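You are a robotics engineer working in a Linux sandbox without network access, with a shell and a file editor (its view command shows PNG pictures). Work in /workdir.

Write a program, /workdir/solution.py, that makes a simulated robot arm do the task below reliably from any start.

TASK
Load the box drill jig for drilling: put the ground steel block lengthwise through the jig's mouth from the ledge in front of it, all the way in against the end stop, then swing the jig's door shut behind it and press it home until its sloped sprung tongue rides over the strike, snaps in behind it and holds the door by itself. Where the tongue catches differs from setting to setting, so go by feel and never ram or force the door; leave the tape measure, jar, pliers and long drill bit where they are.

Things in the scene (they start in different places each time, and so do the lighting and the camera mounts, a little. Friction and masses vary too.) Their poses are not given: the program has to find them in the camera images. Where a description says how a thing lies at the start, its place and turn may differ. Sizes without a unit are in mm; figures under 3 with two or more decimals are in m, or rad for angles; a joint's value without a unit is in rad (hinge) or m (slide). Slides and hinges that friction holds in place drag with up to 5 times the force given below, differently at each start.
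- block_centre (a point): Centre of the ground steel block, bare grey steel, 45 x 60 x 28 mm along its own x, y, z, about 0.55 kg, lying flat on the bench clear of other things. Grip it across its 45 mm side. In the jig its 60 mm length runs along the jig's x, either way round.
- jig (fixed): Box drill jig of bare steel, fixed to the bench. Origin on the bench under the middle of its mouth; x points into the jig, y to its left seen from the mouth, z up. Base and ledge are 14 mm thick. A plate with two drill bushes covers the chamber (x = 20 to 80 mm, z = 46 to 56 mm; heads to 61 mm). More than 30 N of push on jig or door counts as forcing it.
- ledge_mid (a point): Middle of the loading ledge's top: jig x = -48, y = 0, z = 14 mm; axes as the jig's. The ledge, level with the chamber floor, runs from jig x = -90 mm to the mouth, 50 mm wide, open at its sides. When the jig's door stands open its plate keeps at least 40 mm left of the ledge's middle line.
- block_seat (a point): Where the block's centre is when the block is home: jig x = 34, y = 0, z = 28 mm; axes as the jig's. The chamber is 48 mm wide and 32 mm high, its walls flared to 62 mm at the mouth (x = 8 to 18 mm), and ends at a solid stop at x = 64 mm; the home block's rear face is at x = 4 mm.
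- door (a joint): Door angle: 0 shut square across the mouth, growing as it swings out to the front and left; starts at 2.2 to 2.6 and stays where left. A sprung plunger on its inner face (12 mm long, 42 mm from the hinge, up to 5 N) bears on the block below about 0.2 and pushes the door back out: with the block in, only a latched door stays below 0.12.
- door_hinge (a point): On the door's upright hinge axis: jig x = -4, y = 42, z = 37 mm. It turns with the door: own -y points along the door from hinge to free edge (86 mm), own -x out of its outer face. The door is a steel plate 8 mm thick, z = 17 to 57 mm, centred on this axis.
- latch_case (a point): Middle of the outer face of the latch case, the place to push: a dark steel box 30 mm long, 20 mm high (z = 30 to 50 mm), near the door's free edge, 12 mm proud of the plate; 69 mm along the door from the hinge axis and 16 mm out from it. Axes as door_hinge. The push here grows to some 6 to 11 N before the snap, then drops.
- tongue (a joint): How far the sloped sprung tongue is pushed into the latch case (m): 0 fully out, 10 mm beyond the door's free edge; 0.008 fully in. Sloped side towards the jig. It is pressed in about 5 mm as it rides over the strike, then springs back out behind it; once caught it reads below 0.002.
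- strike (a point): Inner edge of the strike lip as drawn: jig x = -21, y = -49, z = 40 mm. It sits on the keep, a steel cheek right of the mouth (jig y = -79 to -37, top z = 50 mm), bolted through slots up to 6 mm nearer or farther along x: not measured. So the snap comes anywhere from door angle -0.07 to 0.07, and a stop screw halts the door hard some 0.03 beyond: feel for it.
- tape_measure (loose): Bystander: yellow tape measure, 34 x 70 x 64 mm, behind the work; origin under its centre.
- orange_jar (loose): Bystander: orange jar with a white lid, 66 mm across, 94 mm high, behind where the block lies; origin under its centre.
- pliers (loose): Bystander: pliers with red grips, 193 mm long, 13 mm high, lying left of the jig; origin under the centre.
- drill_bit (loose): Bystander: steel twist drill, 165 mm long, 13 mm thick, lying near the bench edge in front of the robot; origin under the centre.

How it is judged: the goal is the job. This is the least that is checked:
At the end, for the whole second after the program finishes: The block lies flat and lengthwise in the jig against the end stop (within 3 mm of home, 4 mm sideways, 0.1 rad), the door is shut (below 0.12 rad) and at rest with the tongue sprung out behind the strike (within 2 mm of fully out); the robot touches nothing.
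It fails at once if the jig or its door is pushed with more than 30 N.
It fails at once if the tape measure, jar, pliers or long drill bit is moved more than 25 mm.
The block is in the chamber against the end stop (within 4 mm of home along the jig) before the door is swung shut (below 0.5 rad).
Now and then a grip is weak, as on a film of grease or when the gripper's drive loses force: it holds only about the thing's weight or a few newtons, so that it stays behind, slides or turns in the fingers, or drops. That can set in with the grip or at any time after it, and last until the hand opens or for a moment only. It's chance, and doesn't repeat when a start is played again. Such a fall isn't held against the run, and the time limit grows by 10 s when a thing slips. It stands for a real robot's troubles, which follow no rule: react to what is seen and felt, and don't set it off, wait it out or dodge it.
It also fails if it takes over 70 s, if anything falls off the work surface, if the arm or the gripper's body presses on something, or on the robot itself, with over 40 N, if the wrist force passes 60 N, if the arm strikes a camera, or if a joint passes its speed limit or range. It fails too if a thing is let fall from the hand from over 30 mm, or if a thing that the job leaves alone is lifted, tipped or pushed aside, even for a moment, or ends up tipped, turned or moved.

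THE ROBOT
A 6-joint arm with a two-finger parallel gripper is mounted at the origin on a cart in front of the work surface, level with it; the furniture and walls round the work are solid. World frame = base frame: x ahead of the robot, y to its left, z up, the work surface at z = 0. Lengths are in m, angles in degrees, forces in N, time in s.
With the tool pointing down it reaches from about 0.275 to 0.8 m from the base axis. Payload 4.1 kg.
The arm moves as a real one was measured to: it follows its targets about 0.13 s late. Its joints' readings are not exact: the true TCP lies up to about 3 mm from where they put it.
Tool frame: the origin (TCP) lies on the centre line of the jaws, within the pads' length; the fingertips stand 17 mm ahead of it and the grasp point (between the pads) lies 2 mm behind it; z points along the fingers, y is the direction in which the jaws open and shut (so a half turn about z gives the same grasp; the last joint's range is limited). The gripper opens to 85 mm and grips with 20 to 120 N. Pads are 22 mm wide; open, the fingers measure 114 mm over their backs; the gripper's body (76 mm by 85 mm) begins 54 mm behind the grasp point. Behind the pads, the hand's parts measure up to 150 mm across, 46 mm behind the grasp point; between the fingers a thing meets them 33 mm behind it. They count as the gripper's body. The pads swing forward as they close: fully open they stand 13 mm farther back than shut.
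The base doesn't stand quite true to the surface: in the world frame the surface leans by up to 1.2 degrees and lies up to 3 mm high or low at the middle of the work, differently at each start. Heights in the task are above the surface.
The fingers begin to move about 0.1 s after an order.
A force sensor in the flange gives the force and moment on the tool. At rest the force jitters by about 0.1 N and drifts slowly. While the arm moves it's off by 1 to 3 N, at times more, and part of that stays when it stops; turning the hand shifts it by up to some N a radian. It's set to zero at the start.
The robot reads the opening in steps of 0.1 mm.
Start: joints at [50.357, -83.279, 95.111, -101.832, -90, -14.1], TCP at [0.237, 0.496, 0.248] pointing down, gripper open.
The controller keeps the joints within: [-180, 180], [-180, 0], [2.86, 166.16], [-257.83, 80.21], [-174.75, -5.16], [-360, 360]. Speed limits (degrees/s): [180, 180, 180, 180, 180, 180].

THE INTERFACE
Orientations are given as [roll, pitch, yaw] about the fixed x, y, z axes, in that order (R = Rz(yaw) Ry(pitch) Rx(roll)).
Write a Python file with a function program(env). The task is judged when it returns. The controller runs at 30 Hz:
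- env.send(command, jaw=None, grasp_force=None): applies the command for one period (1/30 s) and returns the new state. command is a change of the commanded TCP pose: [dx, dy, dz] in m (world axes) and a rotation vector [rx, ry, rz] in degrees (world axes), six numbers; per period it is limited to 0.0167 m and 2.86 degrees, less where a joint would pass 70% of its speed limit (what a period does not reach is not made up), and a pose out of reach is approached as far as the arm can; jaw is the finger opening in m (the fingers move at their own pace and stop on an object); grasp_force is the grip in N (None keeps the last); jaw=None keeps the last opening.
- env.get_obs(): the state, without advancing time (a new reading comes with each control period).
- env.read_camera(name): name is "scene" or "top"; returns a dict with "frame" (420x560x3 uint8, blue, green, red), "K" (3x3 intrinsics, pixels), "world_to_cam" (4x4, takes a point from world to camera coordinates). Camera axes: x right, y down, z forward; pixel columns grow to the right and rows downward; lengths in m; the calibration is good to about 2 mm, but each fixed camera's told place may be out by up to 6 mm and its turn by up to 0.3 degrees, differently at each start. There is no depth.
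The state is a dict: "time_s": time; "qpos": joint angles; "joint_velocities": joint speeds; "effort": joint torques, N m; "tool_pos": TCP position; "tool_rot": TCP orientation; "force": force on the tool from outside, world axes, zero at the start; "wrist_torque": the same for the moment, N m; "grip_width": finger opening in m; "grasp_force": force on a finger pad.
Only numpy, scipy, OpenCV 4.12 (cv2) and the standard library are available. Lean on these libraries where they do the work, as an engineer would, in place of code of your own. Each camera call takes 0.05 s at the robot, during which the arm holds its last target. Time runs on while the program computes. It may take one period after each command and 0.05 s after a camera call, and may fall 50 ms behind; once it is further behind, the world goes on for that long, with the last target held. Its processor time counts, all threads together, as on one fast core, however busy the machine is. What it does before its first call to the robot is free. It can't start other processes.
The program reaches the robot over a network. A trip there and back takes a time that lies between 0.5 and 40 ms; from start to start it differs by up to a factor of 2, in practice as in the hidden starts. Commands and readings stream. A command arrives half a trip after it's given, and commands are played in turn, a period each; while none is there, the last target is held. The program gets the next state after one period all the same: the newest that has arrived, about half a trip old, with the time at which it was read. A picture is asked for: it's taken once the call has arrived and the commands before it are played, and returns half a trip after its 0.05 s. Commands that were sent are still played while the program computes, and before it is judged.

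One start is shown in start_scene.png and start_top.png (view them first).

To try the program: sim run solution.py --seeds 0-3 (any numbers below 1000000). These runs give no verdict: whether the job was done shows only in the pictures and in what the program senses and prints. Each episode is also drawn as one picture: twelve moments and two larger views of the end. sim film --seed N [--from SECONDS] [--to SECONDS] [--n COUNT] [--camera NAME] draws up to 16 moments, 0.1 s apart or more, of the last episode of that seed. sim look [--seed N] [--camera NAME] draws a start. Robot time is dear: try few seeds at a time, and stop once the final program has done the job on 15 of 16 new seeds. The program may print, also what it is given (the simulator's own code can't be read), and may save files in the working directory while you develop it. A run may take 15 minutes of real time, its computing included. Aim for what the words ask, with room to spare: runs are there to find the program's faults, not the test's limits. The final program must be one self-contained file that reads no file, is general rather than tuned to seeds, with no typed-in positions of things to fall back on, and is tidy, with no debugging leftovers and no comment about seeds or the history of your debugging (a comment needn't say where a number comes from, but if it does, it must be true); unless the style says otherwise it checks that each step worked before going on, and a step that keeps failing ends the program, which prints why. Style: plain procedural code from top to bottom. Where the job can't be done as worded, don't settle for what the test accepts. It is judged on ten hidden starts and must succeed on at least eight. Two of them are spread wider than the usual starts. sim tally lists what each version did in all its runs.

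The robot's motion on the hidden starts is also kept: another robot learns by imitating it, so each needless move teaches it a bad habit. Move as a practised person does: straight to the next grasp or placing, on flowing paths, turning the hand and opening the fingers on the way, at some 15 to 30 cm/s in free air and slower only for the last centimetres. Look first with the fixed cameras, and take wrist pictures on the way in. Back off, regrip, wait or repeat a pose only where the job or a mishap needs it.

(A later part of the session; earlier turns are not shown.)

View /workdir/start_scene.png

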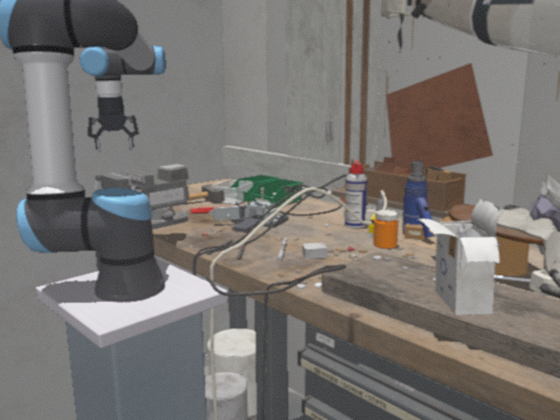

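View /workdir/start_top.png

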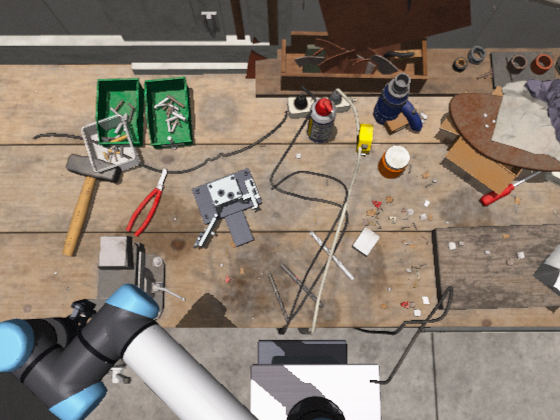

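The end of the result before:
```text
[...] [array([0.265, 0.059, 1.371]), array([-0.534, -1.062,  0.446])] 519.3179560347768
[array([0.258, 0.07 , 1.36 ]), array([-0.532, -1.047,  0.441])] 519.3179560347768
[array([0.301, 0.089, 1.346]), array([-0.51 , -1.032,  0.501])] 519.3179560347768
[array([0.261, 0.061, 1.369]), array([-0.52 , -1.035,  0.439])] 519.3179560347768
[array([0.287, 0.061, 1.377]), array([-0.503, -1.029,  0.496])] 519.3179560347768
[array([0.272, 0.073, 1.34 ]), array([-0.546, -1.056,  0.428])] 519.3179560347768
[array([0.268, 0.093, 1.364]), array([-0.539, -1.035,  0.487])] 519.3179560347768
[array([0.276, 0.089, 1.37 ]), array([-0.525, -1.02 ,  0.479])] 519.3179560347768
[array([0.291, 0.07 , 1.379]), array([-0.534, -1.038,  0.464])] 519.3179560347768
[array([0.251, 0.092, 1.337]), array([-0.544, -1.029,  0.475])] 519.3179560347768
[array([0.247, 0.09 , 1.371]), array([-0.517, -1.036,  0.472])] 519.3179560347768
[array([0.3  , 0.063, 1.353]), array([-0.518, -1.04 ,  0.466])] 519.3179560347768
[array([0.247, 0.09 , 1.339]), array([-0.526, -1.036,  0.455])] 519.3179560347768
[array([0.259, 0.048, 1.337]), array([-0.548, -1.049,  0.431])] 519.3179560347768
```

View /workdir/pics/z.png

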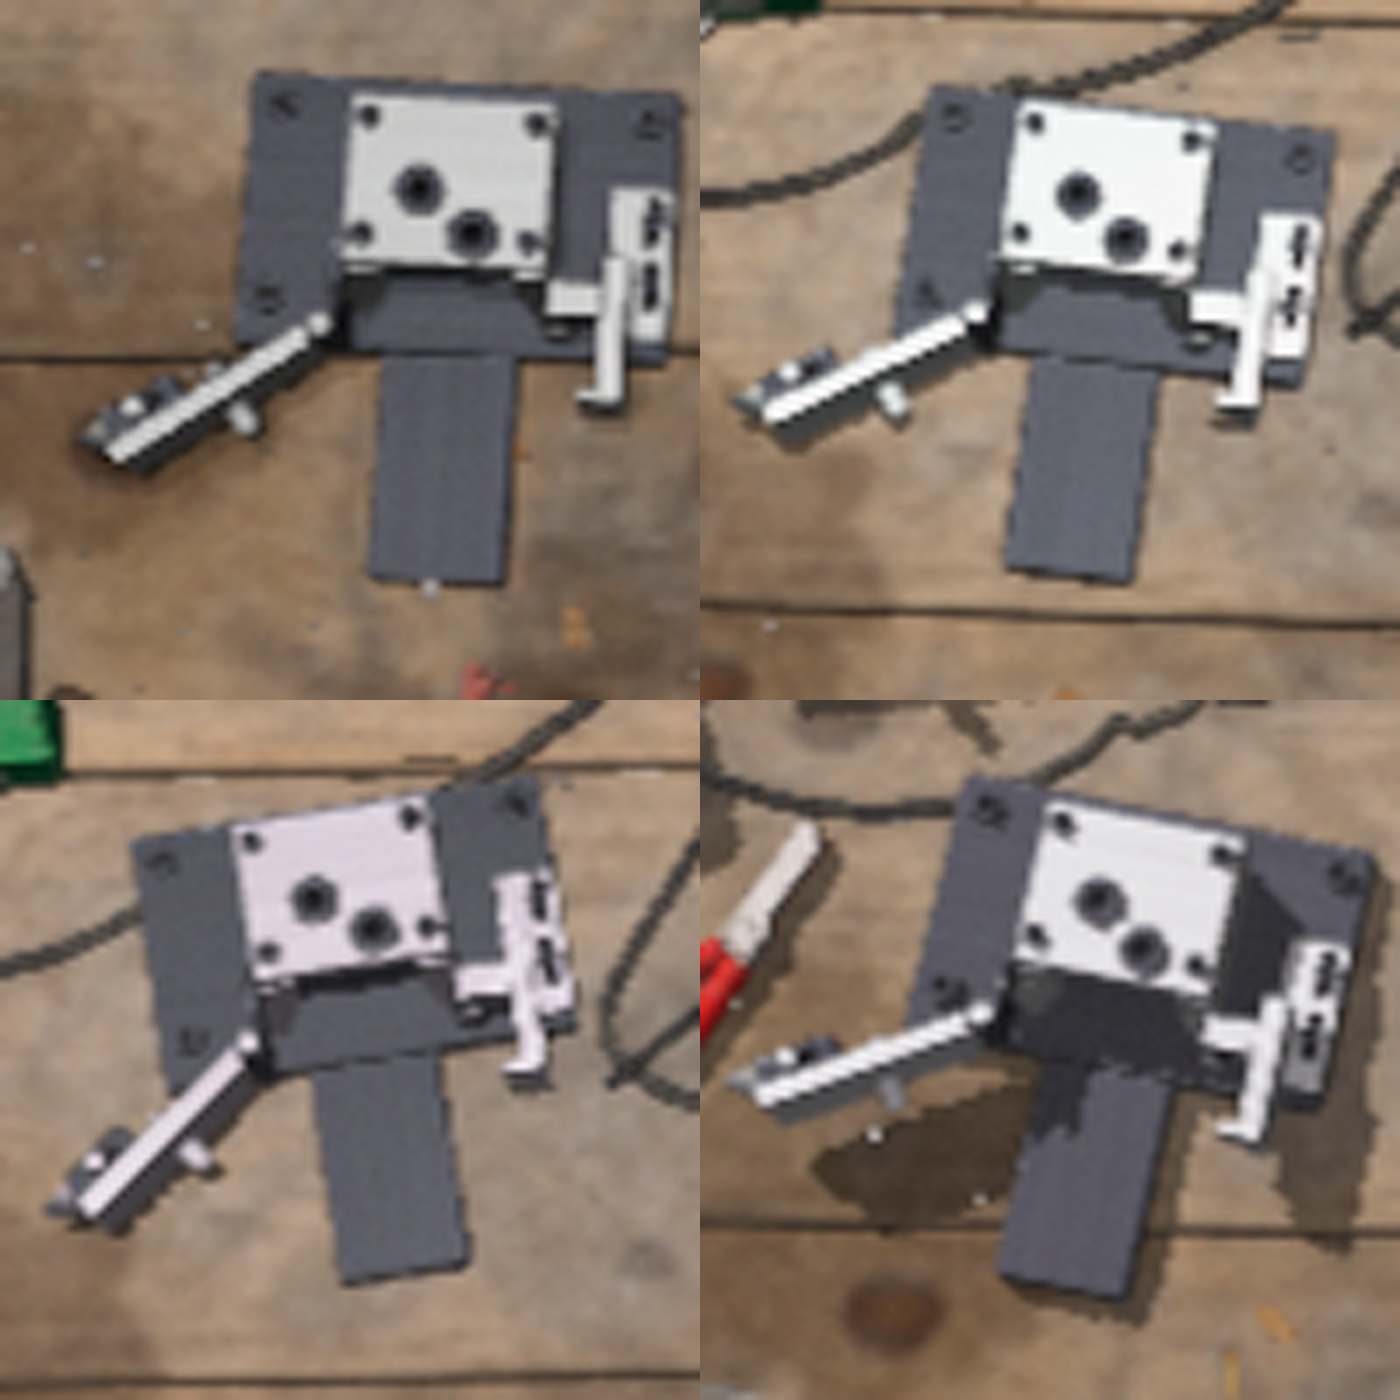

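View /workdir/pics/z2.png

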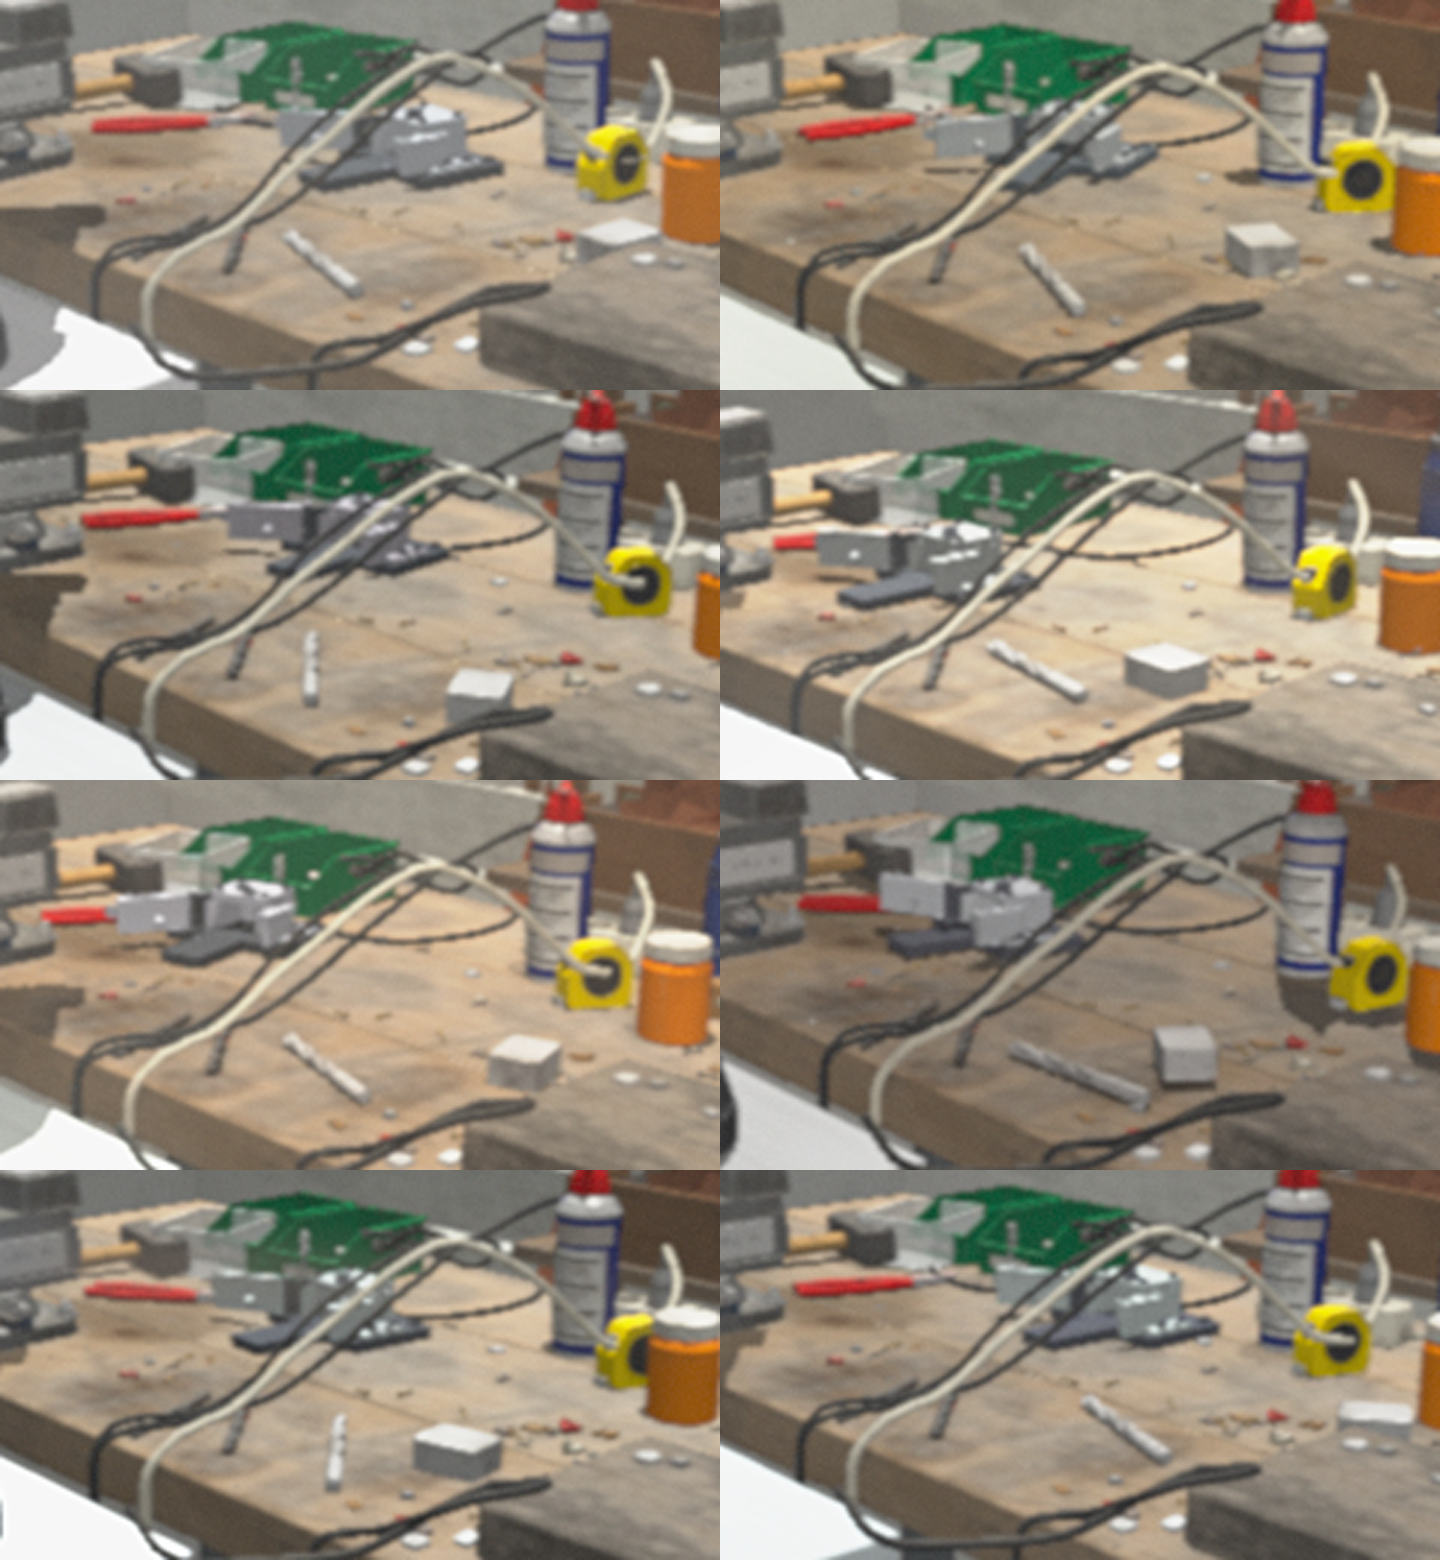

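```bash
cd /workdir; cat > p0.py <<'E'
import pickle,cv2,numpy as np,time
from scipy import ndimage, optimize
D=[pickle.load(open(f'data/s{i}.pkl','rb')) for i in range(16)]
def proj(cam,P):
    q=(P@cam['world_to_cam'][:3,:3].T+cam['world_to_cam'][:3,3])@cam['K'].T
    return q[...,:2]/q[...,2:]
def place(pose,P):
    c,s=np.cos(pose[2]),np.sin(pose[2])
    return P@np.array([[c,s,0],[-s,c,0],[0,0,1]])+[pose[0],pose[1],0]
def rect(cam,img,pose,xs,ys,z):
    X,Y=np.meshgrid(xs,ys,indexing='ij'); uv=proj(cam,place(pose,np.dstack([X,Y,0*X+z]))).astype(np.float32)
    return cv2.remap(img,uv[...,0],uv[...,1],cv2.INTER_CUBIC)
if __name__=='__main__':
  poses=[]
  g=np.arange(-40,41)*.003
  X,Y=np.meshgrid(g,g,indexing='ij')
  for d in D:
    cam=d['top'][0]; im=np.mean([f['frame'] for f in d['top']],0).astype(np.float32)
    xs=np.arange(.2,.9,.003); ys=np.arange(-.5,.55,.003)
    R=rect(cam,im,(0,0,0),xs,ys,.014); ch=(R[...,2]-R[...,0])/(R.sum(2)+20); ch=np.clip(ch,0,.12)
    best=(-1,)
    for a in np.radians(np.arange(-45,46,4)):
        x=X*np.cos(a)+Y*np.sin(a); y=-X*np.sin(a)+Y*np.cos(a)
        T=((x>-.012)&(x<.09)&(abs(y)<.08))|((x>-.09)&(x<0)&(abs(y)<.025))
        m=cv2.matchTemplate(-ch,T.astype(np.float32),cv2.TM_CCOEFF_NORMED); _,v,_,l=cv2.minMaxLoc(m)
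        if v>best[0]: best=(v,xs[l[1]+40],ys[l[0]+40],a)
    pose=np.array(best[1:])
    # refine on ledge and plate
    lum=im.mean(2); chi=(im[...,2]-im[...,0])/(im.sum(2)+20)
    def pts(a,b,n=20): return np.linspace(a,b,n)
    E=[(pts((-.085,.025,.007),(-.02,.025,.007)),(0,1,0),0),(pts((-.085,-.025,.014),(-.02,-.025,.014)),(0,-1,0),0),(pts((-.09,-.02,0),(-.09,.02,0)),(-1,0,0),0),
       (pts((.08,-.03,.056),(.08,.03,.056)),(1,0,0),1),(pts((.025,.036,.056),(.075,.036,.056)),(0,1,0),1),(pts((.025,-.036,.056),(.075,-.036,.056)),(0,-1,0),1)]
    def f(p):
        s=0
        for P,n,k in E:
            I=(-chi*5,lum/150)[k]
            for sg in(1,-1):
                uv=proj(cam,place(p/[1000,1000,57],P-sg*.003*np.array(n))); s-=sg*ndimage.map_coordinates(I,uv.T[::-1],order=1).mean()
        return s
    p0=pose*[1000,1000,57]
    r=optimize.minimize(f,p0,method='Nelder-Mead',options=dict(initial_simplex=p0+np.vstack([[0,0,0],2*np.eye(3)])))
    print(np.round(best,3),r.x.round(1),round(r.fun,2)); poses.append(r.x/[1000,1000,57])
  pickle.dump(poses,open('data/poses.pkl','wb'))
  out=[]
  for z in(.014,.056):
    S=np.median([rect(d['top'][0],d['top'][0]['frame'],p,np.arange(.1,-.1,-.00025),np.arange(.1,-.1,-.00025),z) for d,p in zip(D,poses)],0).astype(np.uint8)
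    for k in range(0,800,40):
        S[k,::4]=(0,255,0) if k!=400 else (0,0,255); S[::4,k]=(0,255,0) if k!=400 else (0,0,255)
    out.append(S)
  cv2.imwrite('pics/z.png',np.hstack(out))
E
python3 p0.py
```

View /workdir/pics/z.png

```text
[ 0.85   0.614  0.106 -0.227] [610.6 105.8 -11.4] -3.11
[0.882 0.602 0.175 0.401] [599.9 174.4  20.6] -3.48
[ 0.854  0.653  0.154 -0.157] [651.9 153.3  -8.6] -3.38
[0.838 0.617 0.196 0.192] [613.7 194.8   8.8] -3.06
[ 0.861  0.608  0.106 -0.157] [606.5 106.6  -8.6] -3.16
[ 0.873  0.602  0.145 -0.017] [599.9 144.   -2.2] -3.47
[0.838 0.665 0.142 0.052] [662.2 142.5   4.3] -2.7
[ 0.877  0.497  0.229 -0.087] [492.3 228.9  -3.9] -4.0
[0.902 0.575 0.286 0.262] [571.  286.1  15.3] -4.3
[0.866 0.605 0.124 0.262] [601.3 122.3  15.2] -3.49
[ 0.871  0.527  0.133 -0.087] [524.4 134.6  -6.6] -3.2
[ 0.882  0.545  0.268 -0.157] [541.4 271.  -10.3] -4.14
[ 0.858  0.593  0.208 -0.087] [590.6 208.5  -5.3] -4.06
[ 0.843  0.647  0.133 -0.017] [644.5 134.   -2.6] -3.12
[0.868 0.596 0.187 0.332] [594.8 186.8  18.2] -3.23
[ 0.877  0.536  0.139 -0.157] [533.7 141.  -10.2] -3.37
```

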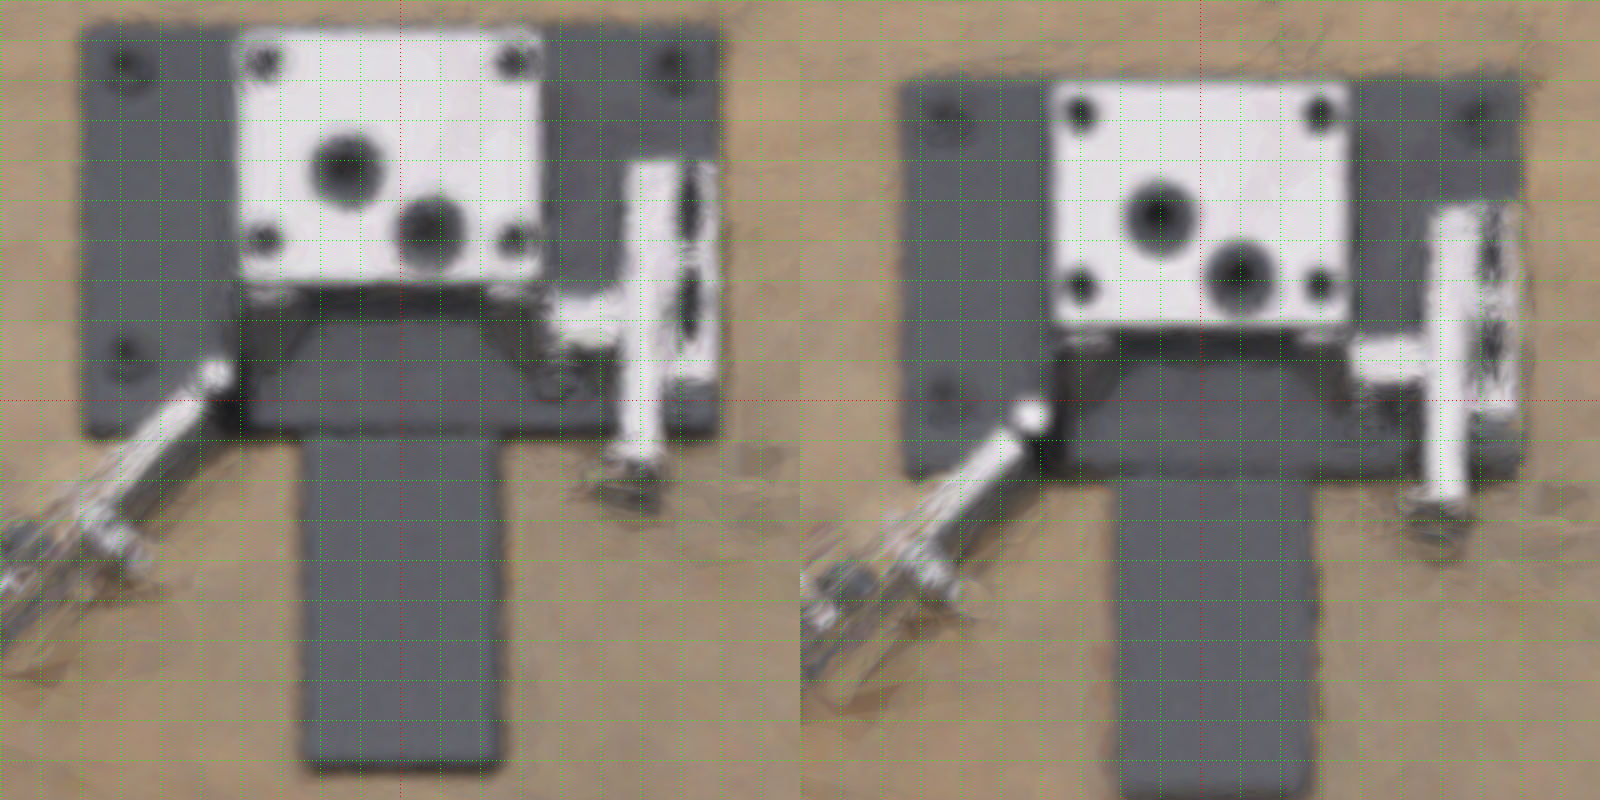

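```bash
cd /workdir; cat > part_vision.py <<'E'
"""Load the box drill jig: set the block on the ledge, push it home, swing the door shut and latch it.

Metres, newtons and radians throughout. A pose on the bench is (x, y, yaw) in the world frame.
"""
import cv2
import numpy as np
from scipy import interpolate, ndimage, optimize
from scipy.spatial.transform import Rotation

# Block, and jig in its own frame. Sizes the task does not give were measured in top-camera pictures.
BLOCK_LENGTH, BLOCK_WIDTH, BLOCK_HEIGHT = 0.060, 0.045, 0.028
FLOOR_Z = 0.014
LEDGE_MID_X = -0.048
HOME_REAR_X = 0.004
BASE = (-0.006, 0.094, -0.080, 0.080)       # x from, x to, y from, y to
LEDGE = (-0.090, -0.006, -0.025, 0.025)
PLATE = (0.020, 0.080, -0.036, 0.036)
PLATE_Z = 0.056
HINGE = np.array([-0.004, 0.042])
DOOR_TOP_Z = 0.057


# ---------------------------------------------------------------- seeing

def turn(yaw):
    c, s = np.cos(yaw), np.sin(yaw)
    return np.array([[c, -s, 0], [s, c, 0], [0, 0, 1]])


def to_world(pose, points):
    return np.asarray(points) @ turn(pose[2]).T + [pose[0], pose[1], 0]


def to_local(pose, points):
    return (np.asarray(points) - [pose[0], pose[1], 0]) @ turn(pose[2])


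def project(view, points):
    T = view["world_to_cam"]
    q = (points @ T[:3, :3].T + T[:3, 3]) @ view["K"].T
    return q[..., :2] / q[..., 2:]


def sample(view, channel, points):
    """Values of an image channel at world points."""
    uv = project(view, points)
    return ndimage.map_coordinates(view[channel], [uv[..., 1], uv[..., 0]], order=1, mode="nearest")


def look(env):
    """A top picture with two channels that tell steel from wood: brightness and greyness."""
    view = dict(env.read_camera("top"))
    blue, green, red = cv2.split(view["frame"].astype(np.float32))
    total = blue + green + red
    view["bright"] = total / 765
    view["grey"] = 1 - np.clip((red - blue) / (total + 20) / 0.15, 0, 1)
    return view


def inside(rect, x, y):
    return (x > rect[0]) & (x < rect[1]) & (y > rect[2]) & (y < rect[3])


def search(view, channel, z, shape, radius, yaws, step, count=1):
    """Poses within the arm's reach at which a flat shape at height z best matches the picture."""
    xs, ys = np.arange(0.2, 0.88, step), np.arange(-0.55, 0.55, step)
    grid = np.stack(np.meshgrid(xs, ys, [z], indexing="ij"), -1)[:, :, 0]
    plan = sample(view, channel, grid)
    n = round(radius / step)
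    u, v = np.mgrid[-n:n + 1, -n:n + 1] * step
    scores = []
    for yaw in yaws:
        template = shape(u * np.cos(yaw) + v * np.sin(yaw), v * np.cos(yaw) - u * np.sin(yaw))
        scores.append(cv2.matchTemplate(plan, template.astype(np.float32), cv2.TM_CCOEFF_NORMED))
    best, which = np.max(scores, 0), np.argmax(scores, 0)
    best[np.hypot(*grid[n:-n, n:-n, :2].transpose(2, 0, 1)) > 0.8] = -1
    peaks = np.argwhere(best == ndimage.maximum_filter(best, n))
    peaks = sorted(peaks, key=lambda p: -best[p[0], p[1]])[:count]
    return [(np.array([xs[i + n], ys[j + n], yaws[which[i, j]]]), best[i, j]) for i, j in peaks]


def edge(start, end, z):
    """Point pairs just left (inside) and just right (outside) of an edge at height z."""
    start, end = np.array([*start, z]), np.array([*end, z])
    length = np.linalg.norm(end - start)
    line = np.linspace(start, end, round(length / 0.002))[1:-1]
    left = np.cross([0, 0, 1], end - start) / length * 0.002
    return np.stack([line + left, line - left])


def outline(rect, z):
    x0, x1, y0, y1 = rect
    corners = [(x0, y0), (x1, y0), (x1, y1), (x0, y1)]
    return [edge(corners[i - 1], corners[i], z) for i in range(4)]


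def fit_edges(view, pose, edges):
    """Refine a pose so that the contrast across its edges, {channel: point pairs}, is greatest."""
    unit = np.array([0.001, 0.001, 0.02])

    def cost(change):
        total = 0
        for channel, pairs in edges.items():
            inner, outer = sample(view, channel, to_world(pose + change * unit, pairs))
            total += np.mean(outer - inner)
        return total

    simplex = np.vstack([np.zeros(3), 2 * np.eye(3)])
    result = optimize.minimize(cost, np.zeros(3), method="Nelder-Mead",
                               options={"initial_simplex": simplex, "xatol": 0.05, "fatol": 1e-3})
    return pose + result.x * unit


def find_jig(view):
    """The jig's pose, or None."""
    (pose, score), = search(view, "grey", FLOOR_Z, lambda x, y: inside(BASE, x, y) | inside(LEDGE, x, y),
                            0.12, np.radians(np.arange(-70, 71, 5)), 0.005)
    if score < 0.6:
        return None
    rim = outline(BASE, FLOOR_Z / 2)
    ledge = outline(LEDGE, FLOOR_Z / 2)
    edges = {"grey": np.hstack([rim[1], rim[3], ledge[0], ledge[1], ledge[3]]),
             "bright": np.hstack(outline(PLATE, PLATE_Z))}
    return fit_edges(view, fit_edges(view, pose, edges), edges)


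def door_point(angle, along, out, z):
    """A point fixed to the door, in the jig's frame."""
    s, c = np.sin(angle), np.cos(angle)
    return np.stack(np.broadcast_arrays(HINGE[0] - along * s - out * c, HINGE[1] - along * c + out * s, z), -1)


def find_door(view, jig):
    """The door's angle, from the bright stripe of its top edge, or None."""
    angles = np.arange(-0.2, 2.9, 0.01)
    along = np.linspace(0.015, 0.080, 27)
    left, middle, right = (sample(view, "bright", to_world(jig, door_point(angles[:, None], along, out, DOOR_TOP_Z)))
                           for out in (-0.0065, 0, 0.0065))
    score = ndimage.gaussian_filter1d(np.mean(middle - (left + right) / 2, 1), 2)
    return angles[np.argmax(score)] if score.max() > 0.1 else None


def find_block(view, jig):
    """The block's pose, x along its length, or None."""
    top = (-BLOCK_LENGTH / 2, BLOCK_LENGTH / 2, -BLOCK_WIDTH / 2, BLOCK_WIDTH / 2)
    view["steel"] = view["bright"] * (0.4 + 0.6 * view["grey"])
    found = []
    for pose, _ in search(view, "steel", BLOCK_HEIGHT, lambda x, y: inside(top, x, y),
                          0.045, np.radians(np.arange(0, 180, 12)), 0.004, count=6):
        x, y, _ = to_local(jig, [pose[0], pose[1], 0])
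        if x > 0.01 and inside(BASE, x, y):
            continue
        sides = outline(top, BLOCK_HEIGHT)
        pose = fit_edges(view, pose, {"steel": np.hstack(sides)})
        # All four sides must show from end to end, which rules out round, small and large things.
        contrast = []
        for side in sides:
            inner, outer = sample(view, "steel", to_world(pose, side))
            contrast.append(np.percentile((inner - outer) / (inner + outer + 0.05), 30))
        found.append((min(contrast), pose))
    score, pose = max(found, key=lambda f: f[0], default=(0, None))
    print([round(float(f[0]),2) for f in found])
    return pose if score > 0.06 else None
E
cat > t1.py <<'E'
import pickle,time,cv2,numpy as np
from part_vision import *
cv2.setNumThreads(1)
class E:
    def __init__(s,f): s.f=f
    def read_camera(s,n): return s.f
T=[]
for i in range(16):
    d=pickle.load(open(f'data/s{i}.pkl','rb'))
    t=time.process_time(); v=look(E(d['top'][0])); j=find_jig(v); t1=time.process_time(); a=find_door(v,j); b=find_block(v,j); t2=time.process_time()
    v2=look(E(d['top'][1])); j2=find_jig(v2)
    hsv=cv2.cvtColor(v['frame'],cv2.COLOR_BGR2HSV)
    print(i,(j*[1e3,1e3,57.3]).round(1),((j2-j)*[1e3,1e3,57.3]).round(1),round(a,2),(b*[1e3,1e3,57.3]).round(1),round(t1-t,2),round(t2-t1,2))
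    im=cv2.resize(v['frame'],None,fx=4,fy=4,interpolation=cv2.INTER_CUBIC)
    def dr(P):
        for p in (project(v,P)+.5)*4-.5: cv2.circle(im,tuple(np.round(p).astype(int).tolist()),1,(0,0,255),-1)
    for r,z in((BASE,.014),(LEDGE,.014),(PLATE,.056)): dr(to_world(j,np.hstack(outline(r,z)).mean(0)[::2]))
    dr(to_world(j,door_point(a,np.linspace(0,.086,15),0,.057)))
    dr(to_world(b,np.hstack(outline((-.03,.03,-.0225,.0225),.028)).mean(0)[::2]))
    c=(project(v,to_world(j,[0,0.02,0]))*4).astype(int); c2=(project(v,to_world(b,[0,0,0.028]))*4).astype(int)
    T.append(np.hstack([im[c[1]-180:c[1]+170,c[0]-170:c[0]+180],im[c2[1]-175:c2[1]+175,c2[0]-70:c2[0]+70]]))
cv2.imwrite('pics/z.png',np.vstack([np.hstack(T[i:i+4]) for i in range(0,16,4)]))
E
python3 t1.py
```

View /workdir/pics/z.png

```text
[0.23, -0.0, 0.01, 0.0, 0.01]
0 [609.9 106.2 -11.3] [ 0.1 -0.   0.1] 2.41 [ 543.2 -244.4   -6.5] 0.05 0.07
[0.23, 0.0, 0.01, 0.0, -0.0]
1 [598.6 174.1  21. ] [ 0.1 -0.   0. ] 2.41 [ 524.2 -169.5   63.6] 0.05 0.06
[0.19, 0.01, 0.01, 0.01, -0.0]
2 [650.7 153.9  -8.4] [-0.  -0.1  0.1] 2.3 [ 599.9 -188.1   78.5] 0.04 0.08
[0.32, 0.0, 0.02, 0.0, 0.0]
3 [612.5 194.7   8.7] [-0.1 -0.  -0. ] 2.48 [ 398.  -214.    32.5] 0.05 0.07
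[0.22, -0.0, 0.01, 0.01, -0.0]
4 [606.  106.6  -8.8] [0. 0. 0.] 2.55 [ 561.2 -129.3   86.8] 0.05 0.07
[0.22, -0.0, 0.01, 0.01, -0.03]
5 [598.3 144.5  -2. ] [-0. -0.  0.] 2.2 [ 524.2 -142.2   17.5] 0.05 0.09
[0.22, -0.0, 0.01, 0.01, 0.0]
6 [660.9 142.4   4.2] [-0.1 -0.1  0. ] 2.34 [ 565.9 -139.2   31.2] 0.05 0.05
[0.38, -0.0, 0.01, 0.0, 0.01]
7 [491.4 229.7  -3.6] [-0. -0.  0.] 2.5 [ 443.4 -158.1   85.2] 0.05 0.06
[0.31, -0.0, 0.01, -0.0, 0.01]
8 [570.  285.8  15.5] [ 0. -0.  0.] 2.24 [ 487.8 -205.4   18.6] 0.04 0.06
[0.39, -0.0, 0.01, 0.01, 0.0]
9 [600.7 121.8  15.1] [-0.1  0.   0. ] 2.22 [ 459.7 -157.7  116.4] 0.05 0.06
[0.27, 0.0, 0.0, 0.01, -0.0]
10 [523.8 135.   -6.6] [0. 0. 0.] 2.36 [ 4.759e+02 -2.225e+02  3.000e-01] 0.04 0.06
[0.32, 0.01, 0.01, -0.0, -0.01]
11 [540.7 271.5 -10.5] [-0.1 -0.   0. ] 2.57 [ 430.1 -146.8   53. ] 0.05 0.06
[0.28, 0.0, 0.02, 0.01, -0.0]
12 [589.3 208.7  -5.4] [-0. -0. -0.] 2.55 [ 412.4 -168.   101.4] 0.05 0.07
[0.3, 0.01, 0.01, -0.0, 0.01]
13 [643.8 134.5  -2.7] [ 0. -0.  0.] 2.56 [ 580.7 -260.6  127.7] 0.06 0.08
[0.05, 0.01, 0.01, 0.01, 0.0]
Traceback (most recent call last):
  File "/workdir/t1.py", line 13, in <module>
    print(i,(j*[1e3,1e3,57.3]).round(1),((j2-j)*[1e3,1e3,57.3]).round(1),round(a,2),(b*[1e3,1e3,57.3]).round(1),round(t1-t,2),round(t2-t1,2))
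                                                                                     ~^~~~~~~~~~~~~~~
TypeError: can't multiply sequence by non-int of type 'NoneType'
```

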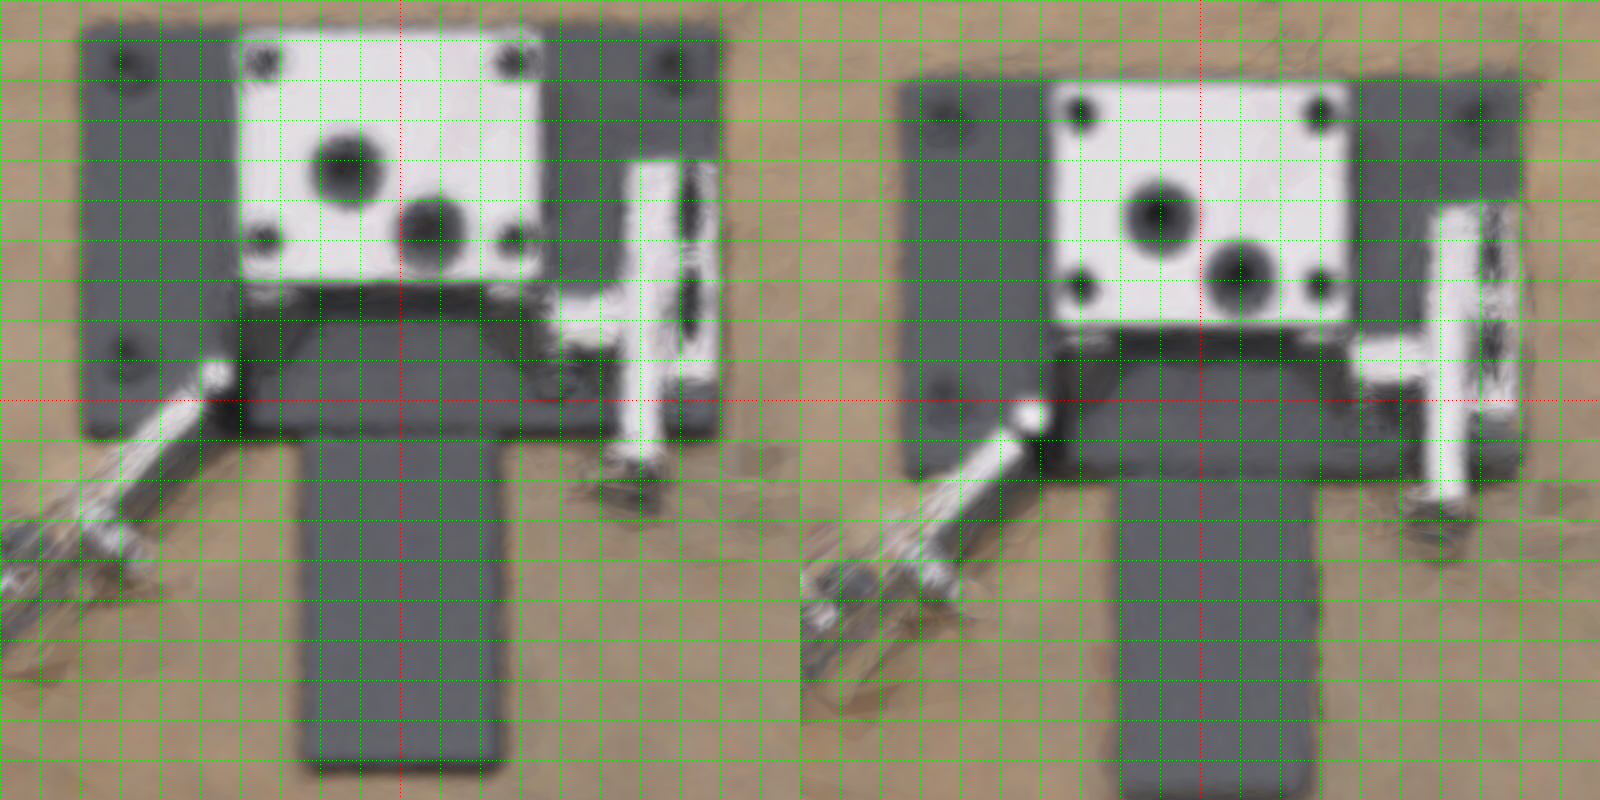

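```bash
cd /workdir; sed -i 's/found.append((min(contrast), pose))/found.append((np.mean(sorted(contrast)[:3]), pose))/; s/# All four sides must show from end to end, which rules out round, small and large things./# Its sides must show from end to end, which rules out round, small and large things./' part_vision.py; python3 t1.py
```

View /workdir/pics/z.png

```text
[0.25, 0.07, 0.02, 0.02, 0.01]
0 [609.9 106.2 -11.3] [ 0.1 -0.   0.1] 2.41 [ 543.2 -244.4   -6.5] 0.05 0.06
[0.31, 0.1, 0.02, 0.01, 0.07]
1 [598.6 174.1  21. ] [ 0.1 -0.   0. ] 2.41 [ 524.2 -169.5   63.6] 0.05 0.06
[0.26, 0.14, 0.02, 0.03, 0.01]
2 [650.7 153.9  -8.4] [-0.  -0.1  0.1] 2.3 [ 599.9 -188.1   78.5] 0.04 0.06
[0.36, 0.13, 0.02, 0.08, 0.01]
3 [612.5 194.7   8.7] [-0.1 -0.  -0. ] 2.48 [ 398.  -214.    32.5] 0.04 0.06
[0.29, 0.09, 0.03, 0.02, 0.02]
4 [606.  106.6  -8.8] [0. 0. 0.] 2.55 [ 561.2 -129.3   86.8] 0.05 0.06
[0.35, 0.12, 0.03, 0.02, 0.06]
5 [598.3 144.5  -2. ] [-0. -0.  0.] 2.2 [ 524.2 -142.2   17.5] 0.04 0.07
[0.32, 0.1, 0.02, 0.01, 0.01]
6 [660.9 142.4   4.2] [-0.1 -0.1  0. ] 2.34 [ 565.9 -139.2   31.2] 0.04 0.06
[0.41, 0.11, 0.03, 0.09, 0.02]
7 [491.4 229.7  -3.6] [-0. -0.  0.] 2.5 [ 443.4 -158.1   85.2] 0.04 0.07
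[0.35, 0.17, 0.03, 0.13, 0.01]
8 [570.  285.8  15.5] [ 0. -0.  0.] 2.24 [ 487.8 -205.4   18.6] 0.04 0.05
[0.43, 0.12, 0.02, 0.02, 0.01]
9 [600.7 121.8  15.1] [-0.1  0.   0. ] 2.22 [ 459.7 -157.7  116.4] 0.04 0.06
[0.33, 0.14, 0.08, 0.02, 0.0]
10 [523.8 135.   -6.6] [0. 0. 0.] 2.36 [ 4.759e+02 -2.225e+02  3.000e-01] 0.04 0.08
[0.37, 0.12, 0.01, 0.12, 0.01]
11 [540.7 271.5 -10.5] [-0.1 -0.   0. ] 2.57 [ 430.1 -146.8   53. ] 0.05 0.07
[0.37, 0.11, 0.02, 0.02, 0.01]
12 [589.3 208.7  -5.4] [-0. -0. -0.] 2.55 [ 412.4 -168.   101.4] 0.05 0.07
[0.32, 0.13, 0.02, 0.01, 0.03]
13 [643.8 134.5  -2.7] [ 0. -0.  0.] 2.56 [ 580.7 -260.6  127.7] 0.05 0.08
[0.21, 0.09, 0.03, 0.02, 0.01]
14 [593.1 186.   18.4] [-0.  0. -0.] 2.38 [ 563.7 -229.2   50.4] 0.05 0.08
[0.37, 0.08, 0.02, 0.09, 0.01]
15 [533.1 141.7 -10.1] [ 0. -0. -0.] 2.36 [ 475.3 -231.1    4.5] 0.05 0.06
```

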